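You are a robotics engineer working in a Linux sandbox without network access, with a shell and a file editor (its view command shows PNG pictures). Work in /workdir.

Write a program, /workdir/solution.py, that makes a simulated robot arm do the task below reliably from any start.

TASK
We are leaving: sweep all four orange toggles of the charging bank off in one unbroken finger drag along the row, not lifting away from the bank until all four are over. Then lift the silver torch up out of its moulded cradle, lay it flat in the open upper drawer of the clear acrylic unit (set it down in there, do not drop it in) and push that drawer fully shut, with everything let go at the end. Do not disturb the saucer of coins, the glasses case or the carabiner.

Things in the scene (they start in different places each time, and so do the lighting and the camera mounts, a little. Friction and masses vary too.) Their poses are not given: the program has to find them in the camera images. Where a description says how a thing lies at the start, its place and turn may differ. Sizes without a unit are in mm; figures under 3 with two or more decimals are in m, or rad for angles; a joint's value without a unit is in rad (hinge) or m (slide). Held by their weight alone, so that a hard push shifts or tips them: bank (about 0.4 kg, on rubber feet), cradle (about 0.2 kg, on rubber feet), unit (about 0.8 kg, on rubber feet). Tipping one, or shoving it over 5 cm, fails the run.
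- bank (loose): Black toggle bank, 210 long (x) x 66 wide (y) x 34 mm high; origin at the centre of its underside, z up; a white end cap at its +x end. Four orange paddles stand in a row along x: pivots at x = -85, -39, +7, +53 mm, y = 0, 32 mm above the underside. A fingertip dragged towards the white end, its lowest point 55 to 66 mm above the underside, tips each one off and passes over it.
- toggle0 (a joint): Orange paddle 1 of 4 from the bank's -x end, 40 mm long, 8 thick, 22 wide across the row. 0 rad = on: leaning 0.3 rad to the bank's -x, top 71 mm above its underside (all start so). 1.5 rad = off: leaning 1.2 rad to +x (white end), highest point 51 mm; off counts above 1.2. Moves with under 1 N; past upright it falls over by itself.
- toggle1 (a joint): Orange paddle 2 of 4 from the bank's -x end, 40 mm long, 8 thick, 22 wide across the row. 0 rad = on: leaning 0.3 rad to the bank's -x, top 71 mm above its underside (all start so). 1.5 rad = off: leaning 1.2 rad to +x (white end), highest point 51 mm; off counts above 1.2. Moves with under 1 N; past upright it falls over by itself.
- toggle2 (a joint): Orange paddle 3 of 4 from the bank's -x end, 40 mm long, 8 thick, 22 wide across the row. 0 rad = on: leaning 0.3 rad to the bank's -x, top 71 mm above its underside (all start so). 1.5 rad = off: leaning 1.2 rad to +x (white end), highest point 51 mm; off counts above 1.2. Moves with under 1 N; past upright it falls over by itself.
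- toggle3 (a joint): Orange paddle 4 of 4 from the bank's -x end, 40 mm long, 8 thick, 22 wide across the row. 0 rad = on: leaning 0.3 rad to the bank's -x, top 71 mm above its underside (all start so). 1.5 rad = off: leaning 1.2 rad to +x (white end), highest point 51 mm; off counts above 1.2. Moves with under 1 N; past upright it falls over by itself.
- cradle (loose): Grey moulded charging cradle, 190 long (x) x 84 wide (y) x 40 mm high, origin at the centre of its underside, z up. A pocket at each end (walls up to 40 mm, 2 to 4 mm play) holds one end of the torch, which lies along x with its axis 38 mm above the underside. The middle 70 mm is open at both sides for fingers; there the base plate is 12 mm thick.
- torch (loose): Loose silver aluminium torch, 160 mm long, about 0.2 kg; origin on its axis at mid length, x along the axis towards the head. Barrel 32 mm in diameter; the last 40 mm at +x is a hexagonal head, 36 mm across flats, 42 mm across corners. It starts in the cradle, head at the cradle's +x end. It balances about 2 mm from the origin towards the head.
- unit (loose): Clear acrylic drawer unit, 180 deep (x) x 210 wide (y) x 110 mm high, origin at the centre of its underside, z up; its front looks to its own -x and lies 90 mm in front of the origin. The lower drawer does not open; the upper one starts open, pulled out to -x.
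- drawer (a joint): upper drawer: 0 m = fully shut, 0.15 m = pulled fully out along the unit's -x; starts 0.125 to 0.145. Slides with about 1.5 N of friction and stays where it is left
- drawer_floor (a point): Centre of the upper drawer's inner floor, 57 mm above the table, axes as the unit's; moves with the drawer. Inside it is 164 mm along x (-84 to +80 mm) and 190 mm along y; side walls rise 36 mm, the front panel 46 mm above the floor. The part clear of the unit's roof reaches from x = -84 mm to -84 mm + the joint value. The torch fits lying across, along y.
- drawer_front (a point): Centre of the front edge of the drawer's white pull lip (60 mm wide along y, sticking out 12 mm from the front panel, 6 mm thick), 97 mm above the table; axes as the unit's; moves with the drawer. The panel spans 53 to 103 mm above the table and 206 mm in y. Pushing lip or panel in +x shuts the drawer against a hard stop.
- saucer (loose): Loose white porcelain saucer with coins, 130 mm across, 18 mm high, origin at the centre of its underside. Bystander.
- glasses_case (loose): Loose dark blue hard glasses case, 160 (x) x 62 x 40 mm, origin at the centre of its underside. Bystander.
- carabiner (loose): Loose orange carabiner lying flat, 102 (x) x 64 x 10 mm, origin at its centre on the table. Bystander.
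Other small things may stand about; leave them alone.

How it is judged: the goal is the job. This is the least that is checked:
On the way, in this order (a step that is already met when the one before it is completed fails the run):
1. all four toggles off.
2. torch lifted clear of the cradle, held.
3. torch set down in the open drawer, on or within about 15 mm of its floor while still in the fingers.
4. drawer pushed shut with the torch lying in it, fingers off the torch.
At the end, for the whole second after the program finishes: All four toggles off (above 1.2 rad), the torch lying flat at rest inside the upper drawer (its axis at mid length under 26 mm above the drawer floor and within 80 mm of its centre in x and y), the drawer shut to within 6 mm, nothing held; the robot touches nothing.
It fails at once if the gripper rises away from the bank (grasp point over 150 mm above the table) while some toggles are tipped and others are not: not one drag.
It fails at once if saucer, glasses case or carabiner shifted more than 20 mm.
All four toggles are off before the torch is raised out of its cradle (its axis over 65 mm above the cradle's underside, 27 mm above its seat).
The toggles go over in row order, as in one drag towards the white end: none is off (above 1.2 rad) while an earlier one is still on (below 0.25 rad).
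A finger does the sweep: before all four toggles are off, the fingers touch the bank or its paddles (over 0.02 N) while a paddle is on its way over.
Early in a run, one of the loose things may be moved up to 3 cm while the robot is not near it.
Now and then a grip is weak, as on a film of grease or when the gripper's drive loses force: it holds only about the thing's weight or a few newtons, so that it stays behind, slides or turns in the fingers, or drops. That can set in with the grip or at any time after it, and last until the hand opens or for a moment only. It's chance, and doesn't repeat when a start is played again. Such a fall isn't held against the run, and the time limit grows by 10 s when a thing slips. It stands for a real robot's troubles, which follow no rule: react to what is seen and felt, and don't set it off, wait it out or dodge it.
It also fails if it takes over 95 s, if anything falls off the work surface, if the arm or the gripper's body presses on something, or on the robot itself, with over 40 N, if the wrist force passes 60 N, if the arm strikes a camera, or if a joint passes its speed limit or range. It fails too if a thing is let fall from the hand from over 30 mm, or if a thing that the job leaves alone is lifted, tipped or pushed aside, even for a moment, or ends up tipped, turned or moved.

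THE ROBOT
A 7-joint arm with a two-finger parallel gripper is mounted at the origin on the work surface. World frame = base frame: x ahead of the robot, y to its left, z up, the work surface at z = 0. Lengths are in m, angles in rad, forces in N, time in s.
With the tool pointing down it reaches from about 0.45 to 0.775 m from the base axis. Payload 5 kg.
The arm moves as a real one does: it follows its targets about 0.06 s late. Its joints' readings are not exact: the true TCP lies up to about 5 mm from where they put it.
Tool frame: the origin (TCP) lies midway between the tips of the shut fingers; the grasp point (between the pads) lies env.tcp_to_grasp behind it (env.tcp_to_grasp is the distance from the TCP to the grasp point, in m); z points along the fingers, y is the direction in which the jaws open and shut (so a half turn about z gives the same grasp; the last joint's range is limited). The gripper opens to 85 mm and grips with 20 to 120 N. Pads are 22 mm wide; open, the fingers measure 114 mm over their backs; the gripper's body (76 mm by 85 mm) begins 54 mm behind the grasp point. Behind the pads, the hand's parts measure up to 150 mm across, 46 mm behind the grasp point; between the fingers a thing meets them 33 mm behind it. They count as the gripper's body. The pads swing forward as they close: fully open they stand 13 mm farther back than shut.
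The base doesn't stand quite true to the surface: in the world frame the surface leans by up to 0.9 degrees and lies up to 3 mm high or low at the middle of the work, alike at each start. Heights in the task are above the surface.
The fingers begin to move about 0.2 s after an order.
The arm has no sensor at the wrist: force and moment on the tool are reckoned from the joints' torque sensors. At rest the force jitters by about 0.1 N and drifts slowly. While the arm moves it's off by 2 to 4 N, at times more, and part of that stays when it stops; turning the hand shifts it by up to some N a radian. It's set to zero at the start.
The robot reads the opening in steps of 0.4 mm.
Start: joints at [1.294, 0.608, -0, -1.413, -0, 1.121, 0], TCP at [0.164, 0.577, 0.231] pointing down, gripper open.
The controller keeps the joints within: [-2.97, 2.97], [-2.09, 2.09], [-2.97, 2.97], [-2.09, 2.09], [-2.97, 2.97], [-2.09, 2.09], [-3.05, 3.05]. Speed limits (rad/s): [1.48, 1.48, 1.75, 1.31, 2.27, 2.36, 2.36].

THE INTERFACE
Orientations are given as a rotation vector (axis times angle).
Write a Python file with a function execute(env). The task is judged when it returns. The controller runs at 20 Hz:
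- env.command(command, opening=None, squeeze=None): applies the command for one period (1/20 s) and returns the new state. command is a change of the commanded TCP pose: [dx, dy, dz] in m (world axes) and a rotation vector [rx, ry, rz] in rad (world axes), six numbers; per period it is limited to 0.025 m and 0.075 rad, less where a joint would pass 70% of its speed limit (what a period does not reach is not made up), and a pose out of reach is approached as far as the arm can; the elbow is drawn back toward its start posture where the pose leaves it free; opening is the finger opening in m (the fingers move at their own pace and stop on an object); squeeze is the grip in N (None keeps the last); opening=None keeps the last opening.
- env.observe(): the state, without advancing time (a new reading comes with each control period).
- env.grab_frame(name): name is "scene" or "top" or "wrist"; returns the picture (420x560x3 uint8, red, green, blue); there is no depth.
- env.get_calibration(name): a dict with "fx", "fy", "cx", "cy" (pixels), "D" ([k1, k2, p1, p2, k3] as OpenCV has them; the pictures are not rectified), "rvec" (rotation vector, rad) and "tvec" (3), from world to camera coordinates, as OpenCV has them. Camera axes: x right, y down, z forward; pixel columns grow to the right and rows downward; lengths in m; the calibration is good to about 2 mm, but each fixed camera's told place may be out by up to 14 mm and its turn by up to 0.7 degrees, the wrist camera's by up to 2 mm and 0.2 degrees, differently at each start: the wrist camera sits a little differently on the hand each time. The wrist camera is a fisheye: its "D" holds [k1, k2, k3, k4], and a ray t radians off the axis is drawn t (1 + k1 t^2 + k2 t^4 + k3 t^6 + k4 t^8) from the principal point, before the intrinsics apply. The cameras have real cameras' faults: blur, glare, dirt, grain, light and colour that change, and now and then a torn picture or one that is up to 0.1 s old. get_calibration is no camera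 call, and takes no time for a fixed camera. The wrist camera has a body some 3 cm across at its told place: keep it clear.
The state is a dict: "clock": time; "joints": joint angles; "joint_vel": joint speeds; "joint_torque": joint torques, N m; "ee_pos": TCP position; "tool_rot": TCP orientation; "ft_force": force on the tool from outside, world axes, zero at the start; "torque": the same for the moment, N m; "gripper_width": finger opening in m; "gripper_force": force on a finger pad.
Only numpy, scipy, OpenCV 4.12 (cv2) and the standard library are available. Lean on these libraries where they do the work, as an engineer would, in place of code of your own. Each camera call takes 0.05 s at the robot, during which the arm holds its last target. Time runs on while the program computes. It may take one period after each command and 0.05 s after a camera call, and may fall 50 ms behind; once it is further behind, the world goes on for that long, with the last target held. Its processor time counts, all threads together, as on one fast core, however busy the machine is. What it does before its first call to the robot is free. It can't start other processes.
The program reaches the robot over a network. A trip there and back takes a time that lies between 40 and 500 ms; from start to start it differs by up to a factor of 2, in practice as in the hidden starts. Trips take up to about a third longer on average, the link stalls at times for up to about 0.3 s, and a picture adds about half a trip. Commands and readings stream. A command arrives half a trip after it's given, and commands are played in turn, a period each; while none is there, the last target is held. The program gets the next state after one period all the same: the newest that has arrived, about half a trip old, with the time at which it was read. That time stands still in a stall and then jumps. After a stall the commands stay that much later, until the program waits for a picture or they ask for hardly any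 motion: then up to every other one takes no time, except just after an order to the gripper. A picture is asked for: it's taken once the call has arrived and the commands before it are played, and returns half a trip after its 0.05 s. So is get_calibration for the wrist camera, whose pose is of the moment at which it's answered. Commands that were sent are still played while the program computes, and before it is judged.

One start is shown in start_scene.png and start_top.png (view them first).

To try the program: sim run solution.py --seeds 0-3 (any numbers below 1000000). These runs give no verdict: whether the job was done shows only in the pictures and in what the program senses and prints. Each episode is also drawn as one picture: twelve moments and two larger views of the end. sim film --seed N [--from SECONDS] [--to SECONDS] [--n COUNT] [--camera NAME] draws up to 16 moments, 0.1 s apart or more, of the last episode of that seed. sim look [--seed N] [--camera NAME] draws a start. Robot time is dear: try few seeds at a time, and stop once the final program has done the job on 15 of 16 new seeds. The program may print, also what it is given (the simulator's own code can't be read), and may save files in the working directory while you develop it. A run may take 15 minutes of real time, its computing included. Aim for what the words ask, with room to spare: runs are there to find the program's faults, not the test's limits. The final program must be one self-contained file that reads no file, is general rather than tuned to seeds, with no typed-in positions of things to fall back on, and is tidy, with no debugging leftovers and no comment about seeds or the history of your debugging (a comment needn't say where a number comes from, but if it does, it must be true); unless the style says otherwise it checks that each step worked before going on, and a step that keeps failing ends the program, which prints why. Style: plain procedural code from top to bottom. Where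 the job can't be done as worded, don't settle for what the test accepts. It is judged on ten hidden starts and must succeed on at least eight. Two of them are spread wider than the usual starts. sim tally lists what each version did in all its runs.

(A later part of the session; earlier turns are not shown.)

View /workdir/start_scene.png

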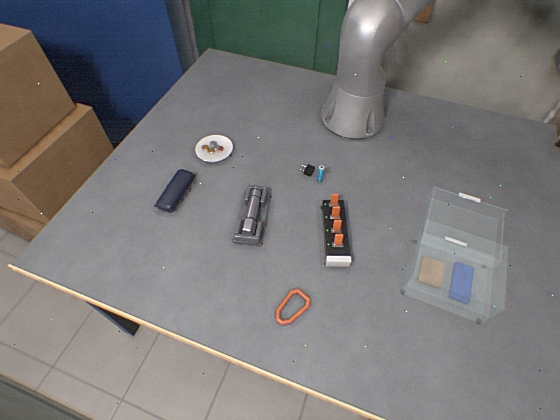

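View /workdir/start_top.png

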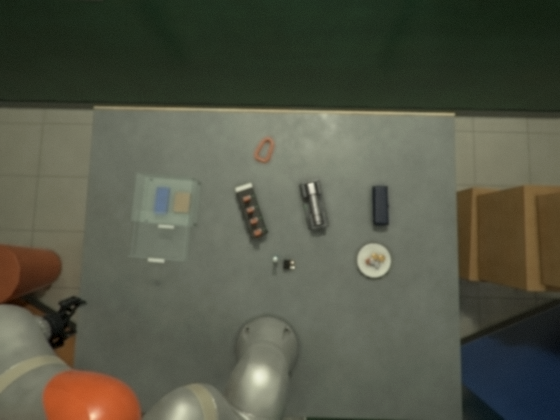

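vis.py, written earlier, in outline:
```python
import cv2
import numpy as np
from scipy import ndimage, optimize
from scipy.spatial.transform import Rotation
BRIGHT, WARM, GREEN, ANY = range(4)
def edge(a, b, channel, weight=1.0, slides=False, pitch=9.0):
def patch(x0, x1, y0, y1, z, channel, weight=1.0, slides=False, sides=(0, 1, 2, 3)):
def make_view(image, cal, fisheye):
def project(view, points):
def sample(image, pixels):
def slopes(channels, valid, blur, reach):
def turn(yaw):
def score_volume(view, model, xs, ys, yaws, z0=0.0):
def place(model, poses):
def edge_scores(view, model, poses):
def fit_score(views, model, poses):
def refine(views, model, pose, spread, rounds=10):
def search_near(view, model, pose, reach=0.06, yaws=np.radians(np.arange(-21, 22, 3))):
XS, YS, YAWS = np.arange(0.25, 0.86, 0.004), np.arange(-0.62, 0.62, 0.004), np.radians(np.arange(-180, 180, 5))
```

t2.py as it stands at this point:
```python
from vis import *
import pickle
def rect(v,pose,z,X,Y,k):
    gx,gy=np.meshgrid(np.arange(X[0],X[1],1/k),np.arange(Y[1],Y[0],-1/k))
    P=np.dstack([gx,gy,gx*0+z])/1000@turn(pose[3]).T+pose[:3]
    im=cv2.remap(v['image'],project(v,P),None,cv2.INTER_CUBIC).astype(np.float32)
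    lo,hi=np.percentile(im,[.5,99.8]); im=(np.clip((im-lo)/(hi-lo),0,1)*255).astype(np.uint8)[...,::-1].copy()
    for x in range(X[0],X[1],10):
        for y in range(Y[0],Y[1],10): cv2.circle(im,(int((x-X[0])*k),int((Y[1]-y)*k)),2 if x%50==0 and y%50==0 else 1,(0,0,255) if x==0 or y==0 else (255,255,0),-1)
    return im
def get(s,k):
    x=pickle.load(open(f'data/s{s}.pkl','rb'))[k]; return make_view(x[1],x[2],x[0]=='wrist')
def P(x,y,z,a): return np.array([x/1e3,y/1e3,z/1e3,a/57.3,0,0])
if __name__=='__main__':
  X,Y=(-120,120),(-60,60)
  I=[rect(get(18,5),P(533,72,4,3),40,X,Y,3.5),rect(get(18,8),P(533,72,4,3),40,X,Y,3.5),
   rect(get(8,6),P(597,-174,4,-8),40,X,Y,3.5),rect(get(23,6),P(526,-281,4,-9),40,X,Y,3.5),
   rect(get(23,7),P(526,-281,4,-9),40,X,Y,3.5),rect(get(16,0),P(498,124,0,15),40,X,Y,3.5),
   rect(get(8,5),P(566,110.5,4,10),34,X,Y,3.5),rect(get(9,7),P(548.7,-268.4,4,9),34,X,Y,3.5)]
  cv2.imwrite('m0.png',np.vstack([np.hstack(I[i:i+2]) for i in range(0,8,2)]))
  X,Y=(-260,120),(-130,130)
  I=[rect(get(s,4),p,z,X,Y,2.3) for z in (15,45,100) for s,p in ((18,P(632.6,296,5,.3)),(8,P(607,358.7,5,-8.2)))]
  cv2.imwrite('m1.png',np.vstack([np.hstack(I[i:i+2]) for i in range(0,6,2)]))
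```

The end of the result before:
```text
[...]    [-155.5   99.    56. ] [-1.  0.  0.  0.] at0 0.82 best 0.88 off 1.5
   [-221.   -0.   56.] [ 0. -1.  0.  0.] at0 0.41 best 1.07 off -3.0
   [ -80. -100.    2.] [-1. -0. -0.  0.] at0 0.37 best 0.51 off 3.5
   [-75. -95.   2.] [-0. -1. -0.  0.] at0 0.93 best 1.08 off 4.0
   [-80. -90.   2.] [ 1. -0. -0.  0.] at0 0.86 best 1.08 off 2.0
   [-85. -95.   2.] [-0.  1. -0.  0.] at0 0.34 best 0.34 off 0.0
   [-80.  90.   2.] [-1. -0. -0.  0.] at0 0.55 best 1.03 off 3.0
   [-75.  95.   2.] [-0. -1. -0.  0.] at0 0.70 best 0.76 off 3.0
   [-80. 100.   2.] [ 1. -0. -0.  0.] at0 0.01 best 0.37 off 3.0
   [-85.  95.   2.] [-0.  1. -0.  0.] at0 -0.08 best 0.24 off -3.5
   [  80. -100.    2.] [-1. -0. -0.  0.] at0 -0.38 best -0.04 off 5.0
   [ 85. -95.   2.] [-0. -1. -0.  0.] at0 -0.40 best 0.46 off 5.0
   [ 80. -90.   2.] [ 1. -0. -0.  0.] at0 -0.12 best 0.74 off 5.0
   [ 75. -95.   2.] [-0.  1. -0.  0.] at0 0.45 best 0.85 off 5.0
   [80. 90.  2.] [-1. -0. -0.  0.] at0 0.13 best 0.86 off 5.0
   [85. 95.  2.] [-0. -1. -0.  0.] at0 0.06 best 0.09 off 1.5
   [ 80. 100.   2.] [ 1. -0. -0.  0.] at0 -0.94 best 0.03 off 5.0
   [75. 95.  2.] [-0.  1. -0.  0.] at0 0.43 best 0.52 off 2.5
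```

```bash
cd /workdir; cat > t4.py <<'E'
from vis import *
from t2 import get,P
np.set_printoptions(precision=1,suppress=True,linewidth=170)
init={0:(P(578.6,408,2,2.1),[3,4,5,6]),1:(P(641,374,2,-11),[3,4,5,6]),8:(P(607,358.7,2,-8),[4,9]),9:(P(736,290,2,-7),[4,9]),12:(P(603,229,2,-4),[4,8,9]),16:(P(596,377,2,-1),[4,9]),18:(P(633,296.5,2,0),[4,9]),23:(P(592,383,2,-3),[4,9])}
V={s:[get(s,k) for k in W] for s,(p,W) in init.items()}; Q={s:p for s,(p,W) in init.items()}
parts=[[[-102,-90,-30,30,45],BRIGHT,1,False],[[-237,-225,-30,30,98],BRIGHT,1.5,True],[[-50,56,20,70,19],WARM,-1,False],[[-37,44,-62,-3,13],WARM,1,False],[[-90,90,-105,105,110],BRIGHT,.3,False],[[-221,-90,-99,99,56],BRIGHT,.3,True]]+[[[x-5,x+5,y-5,y+5,2],BRIGHT,-1,False] for x in (-80,80) for y in (-95,95)]
mk=lambda g,p:patch(*g,*p[1:])
for it in range(7):
    M=np.vstack([mk(p[0],p) for p in parts])
    for s in V:
        Q[s],sc=refine(V[s],M,Q[s],np.array([.003,.003,.003,.02,0,.006])*(1 if it<2 else .4),12)
        if it in(0,6): print(s,Q[s]*[1e3,1e3,1e3,57.3,1,1e3],round(sc,2))
    for i,p in enumerate(parts):
        f=lambda g:-sum(fit_score(V[s],mk(g,p),Q[s])[0] for s in V)/8
        r=optimize.minimize(f,p[0],method='Nelder-Mead',options=dict(initial_simplex=np.array(p[0])+np.vstack([np.zeros(5),3*np.eye(5)]),maxfev=120))
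        if i!=1: p[0]=r.x
        if it in(0,6): print('   ',r.x,round(-r.fun,2))
E
python3 t4.py
```

```text
0 [577.1 408.    7.5   2.1   0.    0.6] 0.56
1 [636.7 366.    6.  -10.6   0.  -22.5] 0.37
8 [608.3 360.8  10.   -7.9   0.    1.6] 0.97
9 [735.5 291.5   5.4  -6.8   0.    4.9] 0.93
12 [605.8 230.9   5.2  -4.2   0.   12.8] 0.76
16 [597.1 378.6  11.3  -0.8   0.   -7.3] 0.91
18 [632.2 299.   11.8   0.1   0.    2.1] 0.99
23 [592.4 384.   11.   -3.5   0.    3.1] 0.87
    [-103.5  -90.1  -27.8   33.5   42.7] 1.21
    [-237.1 -224.7  -30.7   29.6   97.4] 1.04
    [-51.5  56.7  20.1  69.5  17.5] 1.29
    [-35.8  44.  -64.2  -4.   13.3] 1.3
    [ -84.1   92.1 -100.1  109.5  108. ] 0.37
    [-224.4  -88.8  -96.8  100.8   52.7] 0.5
    [-82.7 -72.4 -97.9 -87.1   1.3] 0.8
    [-86.1 -75.8  95.2 106.2   1.9] 0.61
    [ 83.1  93.7 -93.6 -83.6   1. ] 0.76
    [ 78.   89.7  98.2 109.4   1.9] 0.62
0 [578.  408.5   8.1   2.6   0.    1.7] 0.7
1 [636.5 366.9   6.7  -9.9   0.  -22.7] 0.42
8 [608.4 361.9   6.5  -7.4   0.    3.4] 1.26
9 [736.3 290.7   4.6  -6.6   0.    5.7] 1.13
12 [605.1 231.6   6.2  -3.5   0.   11. ] 0.93
16 [596.9 380.1   8.7  -0.4   0.   -6.6] 1.09
18 [631.9 298.7   8.4   0.8   0.    3.3] 1.2
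23 [592.1 385.2   9.6  -2.6   0.    3.2] 1.13
    [-103.8  -90.3  -27.5   34.3   42.1] 1.27
    [-237.3 -224.8  -29.6   31.3   97.6] 1.05
    [-51.3  58.7  19.6  69.5  15.1] 1.3
    [-35.9  44.5 -65.4  -4.9  12.1] 1.33
    [ -84.7   94.1 -101.   109.6  108.2] 0.42
    [-225.   -87.2  -96.8  102.    51.7] 0.55
    [-83.9 -73.7 -98.1 -87.7   0.2] 0.84
    [-86.  -75.2  96.3 108.2  -0.6] 0.62
    [ 83.1  94.3 -96.4 -85.8  -0.8] 0.8
    [ 81.2  93.   97.8 109.7  -1.9] 0.65
```

```bash
cd /workdir; cat > solution.py <<'E'
"""Sweep the toggles off, lay the torch in the upper drawer and push the drawer shut.

Things are found by matching edge models to the pictures: roughly with the fixed cameras,
then closely with the wrist camera just before they are handled.
A pose is [x, y, z, yaw, pitch, slide], where slide is how far the drawer stands open.
"""
import cv2
import numpy as np
from scipy import ndimage
from scipy.spatial.transform import Rotation

cv2.setNumThreads(1)

PERIOD = 0.05
TOOL_LENGTH = 0.30      # from the wrist joint to the TCP
NEAREST_WRIST = 0.435   # the elbow cannot fold enough to bring the wrist much nearer the base
FARTHEST_WRIST = 0.785  # from the shoulder
SHOULDER_HEIGHT = 0.36
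PAD_HALF_WIDTH = 0.011
OPEN = 0.085
SWEEP_HEIGHT = 0.060
TIPS_BELOW_AXIS = 0.013  # TCP below the torch's axis when it is gripped
SEAT_HEIGHT = 0.038      # torch's axis in the cradle
REST_HEIGHT = 0.018      # torch's axis on a flat surface
FLOOR_HEIGHT = 0.057     # drawer's floor
ROOF_EDGE = -0.090       # along the unit's x
SHUT_LIP = -0.106        # front of the pull lip along the unit's x, drawer shut

# Outline of the open hand in the wrist picture.
HAND = np.array([(0, 305), (90, 300), (135, 258), (172, 258), (174, 325), (160, 355), (175, 360),
                 (350, 360), (368, 335), (362, 258), (405, 258), (445, 303), (560, 310),
                 (560, 420), (0, 420)])


# ---------------------------------------------------------------- edge models (given in mm)

BRIGHT, WARM, GREEN, EITHER = range(4)  # what changes across an edge; EITHER: brighter or darker


def edge(a, b, channel, weight=1.0, slides=False):
    """Rows [point, tangent, channel, weight, slides]; the channel is higher left of the tangent."""
    a, b = np.array(a, float), np.array(b, float)
    length = np.linalg.norm(b - a)
    n = max(1, round(length / 9))
    points = a + np.outer((np.arange(n) + 0.5) / n, b - a)
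    tangent = np.sign(weight) * (b - a) / length
    return np.c_[points / 1000, np.tile([*tangent, channel, abs(weight), slides], (n, 1))]


def patch(x0, x1, y0, y1, z, channel, weight=1.0, sides="SENW", slides=False):
    """Sides of a level rectangle (E is +x); the channel is higher inside if weight > 0."""
    corners = [(x0, y0, z), (x1, y0, z), (x1, y1, z), (x0, y1, z), (x0, y0, z)]
    return np.vstack([edge(*corners[i:i + 2], channel, weight, slides)
                      for i in map("SENW".index, sides)])


def paddle_on(x):
    return np.vstack([edge((x - 15.5, 11, 69), (x - 15.5, -11, 69), WARM),
                      edge((x - 14, -11, 70), (x, -11, 36), WARM),
                      edge((x + 2, -11, 36), (x + 2, 11, 36), WARM),
                      edge((x, 11, 36), (x - 14, 11, 70), WARM)])


PIVOTS = (-85, -39, 7, 53)
BANK = np.vstack(
    [patch(-103.5, 88, -33, 33, 33, BRIGHT, -0.5),                            # body
     patch(88, 106, -34, 34, 35, BRIGHT, 0.7)]                                # end cap
    + [patch(x - 4, x + 4, -30, -22, 35, GREEN, 2) for x in PIVOTS]           # lamps
    + [paddle_on(x) for x in PIVOTS])
TORCH = np.vstack(
    [patch(-81, 36, -15, 15, 3, BRIGHT, sides="SN"),                          # barrel
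     patch(40, 80, -18.5, 18.5, 5, BRIGHT, sides="SN"),                       # head
     patch(40, 81, -14, 14, 16, BRIGHT, sides="E")]
    + [patch(x - 2.5, x + 2.5, -12, 12, 14, BRIGHT, -1.5, "EW") for x in (-70.5, -44, 36.5)])
CRADLE = np.vstack(
    [TORCH + SEAT_HEIGHT * np.eye(9)[2],
     patch(-90, 90, -43, 43, 8, EITHER, 0.5, "SN"),                           # base plate
     patch(-4, 4, 32, 40, 12, GREEN, 2),                                      # lamp
     patch(-86, 86, -30, 30, 40, BRIGHT, -1, "EW"),                           # end walls
     patch(-95, 95, -30, 30, 40, EITHER, 0.5, "EW")]
    + [patch(-82, -35, y - 5, y + 5, 40, BRIGHT, 0.7, "SEN") for y in (-25, 25)]
    + [patch(35, 82, y - 5, y + 5, 40, BRIGHT, 0.7, "SNW") for y in (-30, 30)])
UNIT = np.vstack(
    [patch(-106.5, -94, -30.5, 30.5, 99, BRIGHT, 1.5, slides=True),           # upper lip
     patch(-93, 40, -99, 99, 55, BRIGHT, 0.3, "SNW", slides=True),            # upper drawer
     patch(-107, -94, -30.5, 30.5, 46, BRIGHT),                               # lower lip
     patch(-55, 55, 15, 65, 18, WARM, -1),                                    # lower drawer's
     patch(-40, 40, -70, -10, 15, WARM),                                      # contents
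     patch(-90, 90, -105, 105, 110, BRIGHT, 0.3)]                             # roof
    + [patch(x - 5.5, x + 5.5, y - 5.5, y + 5.5, 2, BRIGHT, -1)               # feet
       for x in (-83, 83) for y in (-97, 97)])


# ---------------------------------------------------------------- seeing

def make_view(image, cal, fisheye):
    """A picture as colour channels balanced against the table, with its calibration."""
    rgb = cv2.medianBlur(image, 3).astype(np.float32)
    rgb /= np.median(rgb[120:300:4, 120:440:4], axis=(0, 1)) + 1
    r, g, b = cv2.split(rgb)
    valid = np.zeros(image.shape[:2], np.float32)
    valid[3:-3, 3:-3] = 1
    if fisheye:
        cv2.fillPoly(valid, [HAND], 0)
    return {"cal": cal, "rot": Rotation.from_rotvec(cal["rvec"]).as_matrix(), "fisheye": fisheye,
            "channels": cv2.merge([np.log((r + g + b) / 3 + 0.3), r - b, g - (r + b) / 2]),
            "valid": valid}


def look(arm, camera):
    image = arm["env"].grab_frame(camera)
    return make_view(image, arm["env"].get_calibration(camera), camera == "wrist")


def project(view, points):
    """Pixels of world points (cv2's projections also build Jacobians, too slow for searches)."""
    cal = view["cal"]
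    p = points @ view["rot"].T + cal["tvec"]
    depth = np.maximum(p[..., 2], 1e-3)
    x, y = p[..., 0] / depth, p[..., 1] / depth
    r2 = x * x + y * y + 1e-12
    if view["fisheye"]:
        t = np.arctan(np.sqrt(r2))
        k = t * np.polyval([*cal["D"][::-1], 1], t * t) / np.sqrt(r2)
        x, y = x * k, y * k
    else:
        k1, k2, p1, p2, k3 = cal["D"]
        k = np.polyval([k3, k2, k1, 1], np.minimum(r2, 1.5))
        x, y = (x * k + 2 * p1 * x * y + p2 * (r2 + 2 * x * x),
                y * k + 2 * p2 * x * y + p1 * (r2 + 2 * y * y))
    return np.stack([cal["fx"] * x + cal["cx"], cal["fy"] * y + cal["cy"]], -1).astype(np.float32)


def sample(image, pixels):
    return cv2.remap(image, pixels, None, cv2.INTER_LINEAR, borderMode=cv2.BORDER_REPLICATE)


def slopes(channels, valid, blur, reach):
    """Gradients scaled by the local contrast, so that faint edges count as much as strong ones."""
    smooth = cv2.GaussianBlur(channels, (0, 0), blur)
    gx, gy = cv2.Sobel(smooth, -1, 1, 0), cv2.Sobel(smooth, -1, 0, 1)
    energy = gx * gx + gy * gy
    seen = valid[::3, ::3] > 0.5
    noise = np.quantile(energy[::3, ::3][seen], 0.4, axis=0) if seen.any() else 1.0
    energy = cv2.GaussianBlur(energy, (0, 0), reach)
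    energy[..., 1:] += 0.03 * energy[..., :1]  # discount the colour fringes of other edges
    energy[..., 2] += 0.1 * energy[..., 1]
    gain = valid[..., None] / np.sqrt(energy + np.float32(8 * noise + 1e-5))
    return gx * gain, gy * gain


def attitude(pose):
    return Rotation.from_euler("ZY", pose[..., 3:5])


def on(pose, x, y, z):
    """World position of a point given in a thing's own frame."""
    return pose[:3] + attitude(pose).apply([x, y, z])


def score_grid(view, model, xs, ys, z, yaws, slide=0.0):
    """How well the level model matches at every [yaw, y, x] of a grid."""
    cell = xs[1] - xs[0]
    points = model[:, :2] - np.outer(model[:, 8], [slide, 0])
    pad = int(np.hypot(*points.T).max() / cell) + 2
    gx, gy = np.meshgrid(*(c[0] + cell * np.arange(-pad, len(c) + pad) for c in (xs, ys)))
    levels = np.round(model[:, 2] / 0.008) * 0.008
    source = cv2.GaussianBlur(view["channels"], (0, 0), 0.7)
    fields = {}
    for level in np.unique(levels):
        pixels = project(view, np.dstack([gx, gy, np.full_like(gx, z + level)]))
        plan = slopes(sample(source, pixels), sample(view["valid"], pixels), 0.7, 1.5)
        fields[level] = [cv2.split(g) for g in plan]
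    scores = np.zeros((len(yaws), len(ys), len(xs)), np.float32)
    for total, yaw in zip(scores, yaws):
        rot = Rotation.from_euler("z", yaw).as_matrix()[:2, :2]
        cells = np.round(points @ rot.T / cell).astype(int) + pad
        kinds = map(tuple, np.c_[model[:, 3:5] @ rot.T, levels, model[:, 6:8]].tolist())
        match = {}
        for (i, j), kind in zip(cells, kinds):
            if kind not in match:
                tx, ty, level, channel, weight = kind
                sx, sy = (g[int(channel) % EITHER] for g in fields[level])
                across = sy * tx - sx * ty
                if channel == EITHER:
                    across = abs(across) - abs(sx * tx + sy * ty)
                match[kind] = weight * across
            total += match[kind][j:j + len(ys), i:i + len(xs)]
    return scores / model[:, 7].sum()


def score_poses(view, model, poses):
    """How well the model matches at each of the poses."""
    if "slopes" not in view:
        gx, gy = slopes(view["channels"], view["valid"], 1.2, 7)
        view["slopes"] = np.vstack([np.dstack([gx[..., c], gy[..., c]]) for c in range(EITHER)])
    poses = np.atleast_2d(poses)
    rot = attitude(poses).as_matrix().transpose(0, 2, 1)
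    points = np.tile(model[:, :3], (len(poses), 1, 1))
    points[..., 0] -= np.outer(poses[:, 5], model[:, 8])
    points = points @ rot + poses[:, None, :3]
    pixels = project(view, points)
    t = project(view, points + 0.002 * model[:, 3:6] @ rot) - pixels
    t /= np.linalg.norm(t, axis=-1, keepdims=True) + 1e-6
    rows, columns = view["valid"].shape
    pixels = np.clip(pixels, 0, np.float32([columns - 1, rows - 1]))
    pixels[..., 1] += rows * (model[:, 6] % EITHER)
    g = sample(view["slopes"], pixels)
    across = g[..., 0] * t[..., 1] - g[..., 1] * t[..., 0]
    across = np.where(model[:, 6] == EITHER, abs(across) - abs((g * t).sum(-1)), across)
    return np.average(across, axis=1, weights=model[:, 7])


def refine(views, model, pose, spread, rounds=12):
    """Cross-entropy search about a pose; returns the best pose and its score in each view."""
    rng = np.random.default_rng(0)
    spread = np.array(spread, float)
    for _ in range(rounds):
        tries = pose + spread * rng.standard_normal((80, 6))
        best = tries[np.argsort(-sum(score_poses(v, model, tries) for v in views))[:12]]
        spread = 0.3 * spread + 0.7 * np.sqrt(((best - pose) ** 2).mean(0))
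        pose = best.mean(0)
    return pose, np.array([score_poses(v, model, pose)[0] for v in views])


def best_poses(scores, xs, ys, z, yaws, slide, count):
    """The highest peaks of a score grid, at least 6 cm apart."""
    best, poses = scores.max(0), []
    for _ in range(count):
        j, i = np.unravel_index(best.argmax(), best.shape)
        poses.append(np.array([xs[i], ys[j], z, yaws[scores[:, j, i].argmax()], 0, slide]))
        best[np.hypot(xs - xs[i], ys[:, None] - ys[j]) < 0.06] = -1
    return poses


def search_table(views, model, slide=0.0):
    """The likeliest rough poses of a thing within the arm's reach, from the fixed cameras."""
    xs, ys = np.arange(0.25, 0.86, 0.0045), np.arange(-0.62, 0.66, 0.0045)
    yaws = np.radians(np.arange(-180, 180, 6))
    grids = [score_grid(v, model, xs, ys, 0.0, yaws, slide) for v in views]
    # The cameras disagree by some centimetres, so each one votes for a neighbourhood.
    votes = sum(ndimage.maximum_filter(g, (3, 9, 9)) + 0.1 * g for g in grids)
    return best_poses(votes, xs, ys, 0.0, yaws, slide, 2)


def search_near(views, model, guess):
    """The pose of a level thing within 7 cm of the guess, and its scores, from wrist views."""
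    xs, ys = (c + np.arange(-0.07, 0.07, 0.0025) for c in guess[:2])
    yaws = guess[3] + np.radians(np.arange(-21, 22, 3))
    grid = sum(score_grid(v, model, xs, ys, guess[2], yaws, guess[5]) for v in views)
    pose = best_poses(grid, xs, ys, guess[2], yaws, guess[5], 1)[0]
    return refine(views, model, pose, [0.002, 0.002, 0.003, 0.02, 0, 0])


def fit_slide(views, unit, least, most):
    """The unit's pose with the drawer's opening measured within the given range."""
    tries = np.tile(unit, (160, 1))
    tries[:, 5] = np.linspace(least, most, len(tries))
    unit = tries[sum(score_poses(v, UNIT, tries) for v in views).argmax()]
    return refine(views, UNIT, unit, [0.001, 0.001, 0.001, 0.005, 0, 0.001], 8)[0]


def toggles_off(view, bank):
    """For each paddle, whether orange covers the place where its tip lies when it is off."""
    tips = np.array([[on(bank, (x + d) / 1000, y, 0.036 + 0.00039 * d)
                      for d in (20, 24, 28, 32) for y in (-0.005, 0, 0.005)] for x in PIVOTS])
    warmth = sample(view["channels"], project(view, tips))[..., WARM].mean(1)
    upright = np.array([score_poses(view, paddle_on(x), bank)[0] for x in PIVOTS])
    print("toggles", warmth, upright)
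    return warmth > 0.15


# ---------------------------------------------------------------- moving

def wrap(angle):
    return (angle + np.pi) % (2 * np.pi) - np.pi


def tool_rotation(target):
    """Tool orientation for [x, y, z, yaw, pitch]: down, leaning only as far as reach demands."""
    x, y, z = target[:3]
    radius = np.hypot(x, y)
    farthest = np.sqrt(FARTHEST_WRIST ** 2 - (z + TOOL_LENGTH - SHOULDER_HEIGHT) ** 2)
    lean = np.clip((np.clip(radius, NEAREST_WRIST, farthest) - radius) / TOOL_LENGTH, -0.5, 0.5)
    return (Rotation.from_rotvec(np.array([-y, x, 0]) * lean / radius) * attitude(target)
            * Rotation.from_euler("x", np.pi))


def step(arm, target):
    """Command the TCP to [x, y, z, yaw, pitch] for one period."""
    rot = tool_rotation(target)
    change = np.r_[target[:3] - arm["at"][:3], (rot * arm["rot"].inv()).as_rotvec()]
    arm["state"] = arm["env"].command(change, arm["opening"], arm["squeeze"])
    arm["at"], arm["rot"] = np.array(target), rot


def wait(arm, seconds):
    for _ in range(round(seconds / PERIOD)):
        step(arm, arm["at"])


def settle(arm):
    """Wait until fresh readings show the arm and the fingers at rest."""
    wait(arm, 0.1)
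    calm = 0
    for _ in range(50):
        before = arm["state"]
        step(arm, arm["at"])
        now = arm["state"]
        if now["clock"] > before["clock"]:
            still = (np.abs(now["joints"] - before["joints"]).max() < 0.0005
                     and abs(now["gripper_width"] - before["gripper_width"]) < 0.0005)
            calm = calm + 1 if still else 0
            if calm >= (2 if np.linalg.norm(now["ee_pos"] - arm["at"][:3]) < 0.001 else 8):
                return


def glide(arm, position, yaw=None, pitch=None, speed=0.3, stop=None):
    """Move smoothly along a line. Returns True if stop(state) ended the move early."""
    start = arm["at"]
    span = np.r_[position, start[3] if yaw is None else yaw,
                 start[4] if pitch is None else pitch] - start
    cruise = max(np.linalg.norm(span[:3]) / speed, np.linalg.norm(span[3:]) / 0.9, 0.1)
    ramp = np.hanning(4 + int(30 * speed))[1:-1]
    pace = np.convolve(np.ones(int(cruise / PERIOD) + 1), ramp)
    for share in np.cumsum(pace) / pace.sum():
        step(arm, start + share * span)
        if stop and stop(arm["state"]):
            return True
    return False


def go(arm, position, yaw=None, pitch=None, speed=0.3):
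    """Move in free space and come to rest, making up what the controller's limits cut off."""
    glide(arm, position, yaw, pitch, speed)
    for _ in range(3):
        settle(arm)
        reached = arm["state"]["ee_pos"]
        rot = Rotation.from_rotvec(arm["state"]["tool_rot"])
        if np.linalg.norm(reached - position) < 0.001 and rot.approx_equal(arm["rot"], 0.01):
            return
        yaw = arm["at"][3]
        arm["at"][:4] = *reached, yaw + (rot * arm["rot"].inv()).as_rotvec()[2]
        arm["rot"] = rot
        print("make up", reached - position)
        glide(arm, position, yaw, speed=0.1)
    raise RuntimeError(f"the arm cannot reach {np.round(position, 3)}")


def rise(arm, height, speed=0.2, stop=None):
    if arm["at"][2] < height - 0.001:
        return glide(arm, [*arm["at"][:2], height], speed=speed, stop=stop)
    return False


def pressed(arm, direction, limit):
    """A stop condition: the force along the direction has grown by more than the limit."""
    start = arm["state"]["ft_force"]
    return lambda state: np.dot(state["ft_force"] - start, direction) > limit


def hand_yaw(position, yaw):
    """Of the two hand yaws half a turn apart, the one that leaves the last joint more room."""
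    bearing = np.arctan2(position[1], position[0])
    return bearing + wrap(2 * (yaw - bearing)) / 2


def set_fingers(arm, opening):
    arm["opening"] = opening
    wait(arm, 0.35)
    settle(arm)


# ---------------------------------------------------------------- the job

def stereo_views(arm, centre, yaw, height):
    """Two wrist views, 8 cm apart, from above a point."""
    arm["opening"] = OPEN
    yaw = hand_yaw(centre, yaw)
    frame = np.array([*centre[:2], 0, yaw, 0])
    stations = sorted((on(frame, -0.035, y, height) for y in (-0.04, 0.04)),
                      key=lambda p: np.linalg.norm(p - arm["at"][:3]))
    rise(arm, min(height, 0.16))
    views = []
    for station in stations:
        go(arm, station, yaw, 0.0)
        views.append(look(arm, "wrist"))
    return views


def inspect(arm, name, model, guesses, least_score, height, turn=0.0, ahead=0.0):
    """Find a thing closely with the wrist camera, trying the rough poses in turn."""
    for guess in guesses:
        for _ in range(2):
            views = stereo_views(arm, on(guess, ahead, 0, 0), guess[3] + turn, height)
            pose, scores = search_near(views, model, guess)
            print(name, arm["state"]["clock"], np.round(pose, 4), scores, np.round(pose - guess, 3))
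            if scores.mean() > least_score and scores.min() > 0.55 * scores.max():
                return pose, views
            if scores.max() > least_score:
                guess = pose
    raise RuntimeError(f"the wrist camera cannot find the {name}")


def inspect_unit(arm, guesses, least, most):
    unit, views = inspect(arm, "drawer unit", UNIT, guesses, 0.4, 0.26, np.pi / 2,
                          -guesses[0][5] / 2)
    return fit_slide(views, unit, least, most), views


def sweep_toggles(arm, guesses):
    bank, _ = inspect(arm, "toggle bank", BANK, guesses, 0.5, 0.18)
    yaw = hand_yaw(bank, bank[3])
    for height in (SWEEP_HEIGHT, SWEEP_HEIGHT - 0.003):
        arm["opening"] = 0.0
        go(arm, on(bank, -0.124, 0, 0.10), yaw)
        go(arm, on(bank, -0.124, 0, height), speed=0.1)
        glide(arm, on(bank, 0.095, 0, height), speed=0.07,
              stop=pressed(arm, attitude(bank).apply([-1, 0, 0]), 12))
        # Stay low over the bank until all four are seen to be off.
        rise(arm, bank[2] + 0.11)
        arm["opening"] = OPEN
        off = np.zeros(4, bool)
        for side in (0, 0.02, -0.02):
            go(arm, on(bank, 0, side, 0.11))
            off |= toggles_off(look(arm, "wrist"), bank)
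            if off.all():
                return bank
    raise RuntimeError("the toggles did not all go over")


def hand_empty(state):
    return state["gripper_width"] < 0.026


def stow_torch(arm, cradle, unit):
    torch = cradle + [0, 0, SEAT_HEIGHT, 0, 0, 0]
    yaw = hand_yaw(torch, torch[3])
    arm["opening"], arm["squeeze"] = 0.06, 70
    go(arm, on(torch, 0.002, 0, 0.04), yaw)
    glide(arm, on(torch, 0.002, 0, -TIPS_BELOW_AXIS), speed=0.06, stop=pressed(arm, [0, 0, 1], 10))
    settle(arm)
    set_fingers(arm, 0.0)
    look(arm, "wrist")
    rise(arm, unit[2] + 0.135, 0.1, hand_empty)
    settle(arm)
    look(arm, "wrist")
    spot = on(unit, ROOF_EDGE - unit[5] / 2, 0, FLOOR_HEIGHT + REST_HEIGHT - TIPS_BELOW_AXIS)
    glide(arm, [*spot[:2], arm["at"][2]], hand_yaw(spot, unit[3] + np.pi / 2), speed=0.2, stop=hand_empty)
    settle(arm)
    look(arm, "wrist")
    if hand_empty(arm["state"]):
        stereo_views(arm, arm["at"][:3], 0, 0.22)
        look(arm, "scene"), look(arm, "top")
        raise RuntimeError("dropped")
    glide(arm, spot + [0, 0, 0.006], speed=0.08)
    settle(arm)
    print("touch", glide(arm, spot - [0, 0, 0.004], speed=0.008, stop=pressed(arm, [0, 0, 1], 3)), arm["at"][2] - spot[2])
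    set_fingers(arm, 0.052)
    rise(arm, 0.16, 0.1)


def shut_drawer(arm, unit):
    arm["opening"] = 0.0
    touch = SHUT_LIP - PAD_HALF_WIDTH
    start = on(unit, touch - unit[5] - 0.022, 0, 0.085)
    go(arm, start + [0, 0, 0.05], hand_yaw(unit, unit[3]))
    go(arm, start, speed=0.1)
    back = attitude(unit).apply([-1, 0, 0])
    glide(arm, on(unit, touch - 0.007, 0, 0.085), speed=0.06, stop=pressed(arm, back, 10))
    settle(arm)
    print("stop", glide(arm, on(unit, touch + 0.004, 0, 0.085), speed=0.007, stop=pressed(arm, back, 5)), (arm["at"][:3]-on(unit,touch,0,0))@-back)
    glide(arm, arm["at"][:3] + 0.02 * back, speed=0.08)


def do_job(arm):
    views = [look(arm, "scene"), look(arm, "top")]
    banks, cradles = search_table(views, BANK), search_table(views, CRADLE)
    units = search_table(views, UNIT, 0.135)
    sweep_toggles(arm, banks)
    unit, _ = inspect_unit(arm, units, 0.122, 0.148)
    print(unit)
    cradle, _ = inspect(arm, "torch in its cradle", CRADLE, cradles, 0.4, 0.16)
    stow_torch(arm, cradle, unit)
    unit, _ = inspect_unit(arm, [unit], 0.1, 0.152)
    print(unit)
    shut_drawer(arm, unit)
    unit[5] = 0
    unit, _ = inspect_unit(arm, [unit], -0.004, 0.152)
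    print(unit)


def execute(env):
    state = env.observe()
    rot = Rotation.from_rotvec(state["tool_rot"])
    x, y, _ = rot.apply([1, 0, 0])
    arm = {"env": env, "state": state, "at": np.r_[state["ee_pos"], np.arctan2(y, x), 0],
           "rot": rot, "opening": OPEN, "squeeze": 40}
    try:
        do_job(arm)
    except RuntimeError as reason:
        print("Stopped:", reason)
E
cat > devtail.py <<'E'

import pickle as _p
_execute = execute
class _Rec:
    def __init__(s, env): s.e=env; s.log=[]; s.rec=[]; s.tcp_to_grasp=env.tcp_to_grasp
    def observe(s): return s.e.observe()
    def command(s,c,o=None,q=None):
        o=HOOK(s,o)
        st=s.e.command(c,o,q); s.log.append((np.array(c),o,st)); return st
    def grab_frame(s,n): s.im=s.e.grab_frame(n); return s.im
    def get_calibration(s,n):
        c=s.e.get_calibration(n); s.rec.append((n,s.im,c,s.e.observe())); return c
HOOK=lambda s,o:o
def execute(env):
    np.set_printoptions(precision=4,suppress=True,linewidth=170)
    r=_Rec(env)
    try: _execute(r)
    finally:
        k=int(r.rec[0][1].sum()); _p.dump((r.rec,r.log),open('data/r_%d.pkl'%k,'wb')); print('KEY',k)
E
cat > run.sh <<'E'
#!/bin/bash
# run.sh seeds [extra tail] [tag]
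cat solution.py devtail.py $2 > dev.py
sim run dev.py --seeds $1 > last.txt; grep -v KEY last.txt | cut -c1-200
awk -v t="$3" '/^seed [0-9]+:/{s=$2+0} /KEY/{system("mv data/r_"$2".pkl data/run"t s".pkl")}' last.txt
E
chmod +x run.sh; ./run.sh 0-2
```

```text
seed 0: ran (83.85 s, 2.72 s of it while the program computed)
  peaks (forces smoothed over 0.04 s; joint_speed as a share of its limit): {'wrist_N': 9.53, 'joint_speed': 0.7}
  printed:
    toggle bank 10.75 [ 0.5253  0.0866  0.0012 -0.5469  0.      0.    ] [1.6455 1.416 ] [-0.004  0.005  0.001 -0.023  0.     0.   ]
    toggles [0.2729 0.2583 0.1196 0.2604] [-0.2625  0.3194  0.3161  0.3281]
    toggles [0.2837 0.2799 0.1795 0.2263] [-0.2855  0.1928  0.0563  0.0769]
    drawer unit 29.7333 [0.5795 0.4139 0.0078 0.0652 0.     0.135 ] [1.2991 1.3644] [ 0.006 -0.019  0.008  0.065  0.     0.   ]
    [0.5797 0.4138 0.0071 0.0648 0.     0.1359]
    torch in its cradle 39.0583 [ 0.5963 -0.0989  0.0019  0.1768  0.      0.    ] [0.9487 0.8426] [ 0.009  0.004  0.002 -0.033  0.     0.   ]
    touch True -0.0026538461538461594
    drawer unit 59.7333 [0.5796 0.4134 0.0076 0.0637 0.     0.1359] [1.2406 1.2267] [-0.    -0.     0.001 -0.001  0.     0.   ]
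    [0.5795 0.4134 0.0081 0.0641 0.     0.1345]
    stop False 0.004000000000000019
    drawer unit 81.9 [0.5823 0.4137 0.0079 0.0634 0.     0.    ] [0.9834 0.9207] [ 0.003  0.    -0.    -0.001  0.     0.   ]
    [0.5827 0.4136 0.0069 0.0625 0.     0.0013]
seed 1: ran (83.07 s, 3.62 s of it while the program computed)
  peaks (forces smoothed over 0.04 s; joint_speed as a share of its limit): {'wrist_N': 9.69, 'joint_speed': 0.7}
  printed:
    toggle bank 12.1667 [ 0.5769 -0.2351 -0.0006 -0.0157  0.      0.    ] [1.5787 1.5952] [ 0.007 -0.016 -0.001 -0.016  0.     0.   ]
    make up [ 0.001 -0.     0.   ]
    toggles [0.9652 0.962  1.0043 0.7943] [-0.2099  0.3745  0.3496  0.2685]
    drawer unit 30.1667 [ 0.6588  0.369   0.0044 -0.154   0.      0.135 ] [1.5429 1.5614] [ 0.013 -0.006  0.004 -0.049  0.     0.   ]
    [ 0.6587  0.369   0.0051 -0.1535  0.      0.1343]
    torch in its cradle 39.175 [ 0.6074  0.1518  0.0021 -0.0637  0.      0.    ] [0.7227 0.7841] [-0.007  0.007  0.002  0.041  0.     0.   ]
    touch True -0.0018846153846153874
    drawer unit 57.9833 [ 0.6586  0.369   0.0051 -0.1537  0.      0.1343] [1.5293 1.5171] [-0. -0.  0. -0.  0.  0.]
    [ 0.6585  0.369   0.0054 -0.1537  0.      0.134 ]
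    stop False 0.004000000000000012
    make up [-0.005   0.0008  0.    ]
    drawer unit 81.2833 [ 0.6592  0.3689  0.006  -0.1549  0.      0.    ] [0.985  1.1066] [ 0.001 -0.     0.001 -0.001  0.     0.   ]
    [ 0.6596  0.3688  0.0053 -0.1545  0.      0.0009]
seed 2: ran (81.84 s, 3.19 s of it while the program computed)
  peaks (forces smoothed over 0.04 s; joint_speed as a share of its limit): {'wrist_N': 8.08, 'joint_speed': 0.7}
  printed:
    toggle bank 11.3583 [ 0.5875  0.085   0.0013 -0.2093  0.      0.    ] [1.5623 1.5548] [ 0.    -0.006  0.001  0.     0.     0.   ]
    toggles [0.5909 0.5962 0.5498 0.5634] [-0.1613  0.5532  0.4716  0.3868]
    drawer unit 28.6167 [0.5917 0.3631 0.0085 0.0947 0.     0.135 ] [1.4171 1.4372] [ 0.013  0.002  0.009 -0.01   0.     0.   ]
    [0.5925 0.3629 0.0055 0.0944 0.     0.1384]
    torch in its cradle 38.4083 [ 0.622  -0.2274  0.0007 -0.3366  0.      0.    ] [0.8186 0.8429] [-0.001 -0.012  0.001 -0.022  0.     0.   ]
    touch True -0.0022692307692307734
    drawer unit 58.9917 [0.5925 0.3627 0.0055 0.0935 0.     0.1384] [1.4556 1.4744] [-0.    -0.     0.    -0.001  0.     0.   ]
    [0.5925 0.3627 0.0055 0.0937 0.     0.1385]
    stop True 0.002109375000000052
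    drawer unit 80.0583 [0.5937 0.3628 0.0053 0.0923 0.     0.    ] [1.0194 1.0736] [ 0.001  0.    -0.    -0.001  0.     0.   ]
    [0.5937 0.3628 0.0052 0.093  0.     0.0001]
seed 0 drawn, picture: /workdir/pics/film_11_0.png
seed 1 drawn, picture: /workdir/pics/film_11_1.png
seed 2 drawn, picture: /workdir/pics/film_11_2.png
3 run
```

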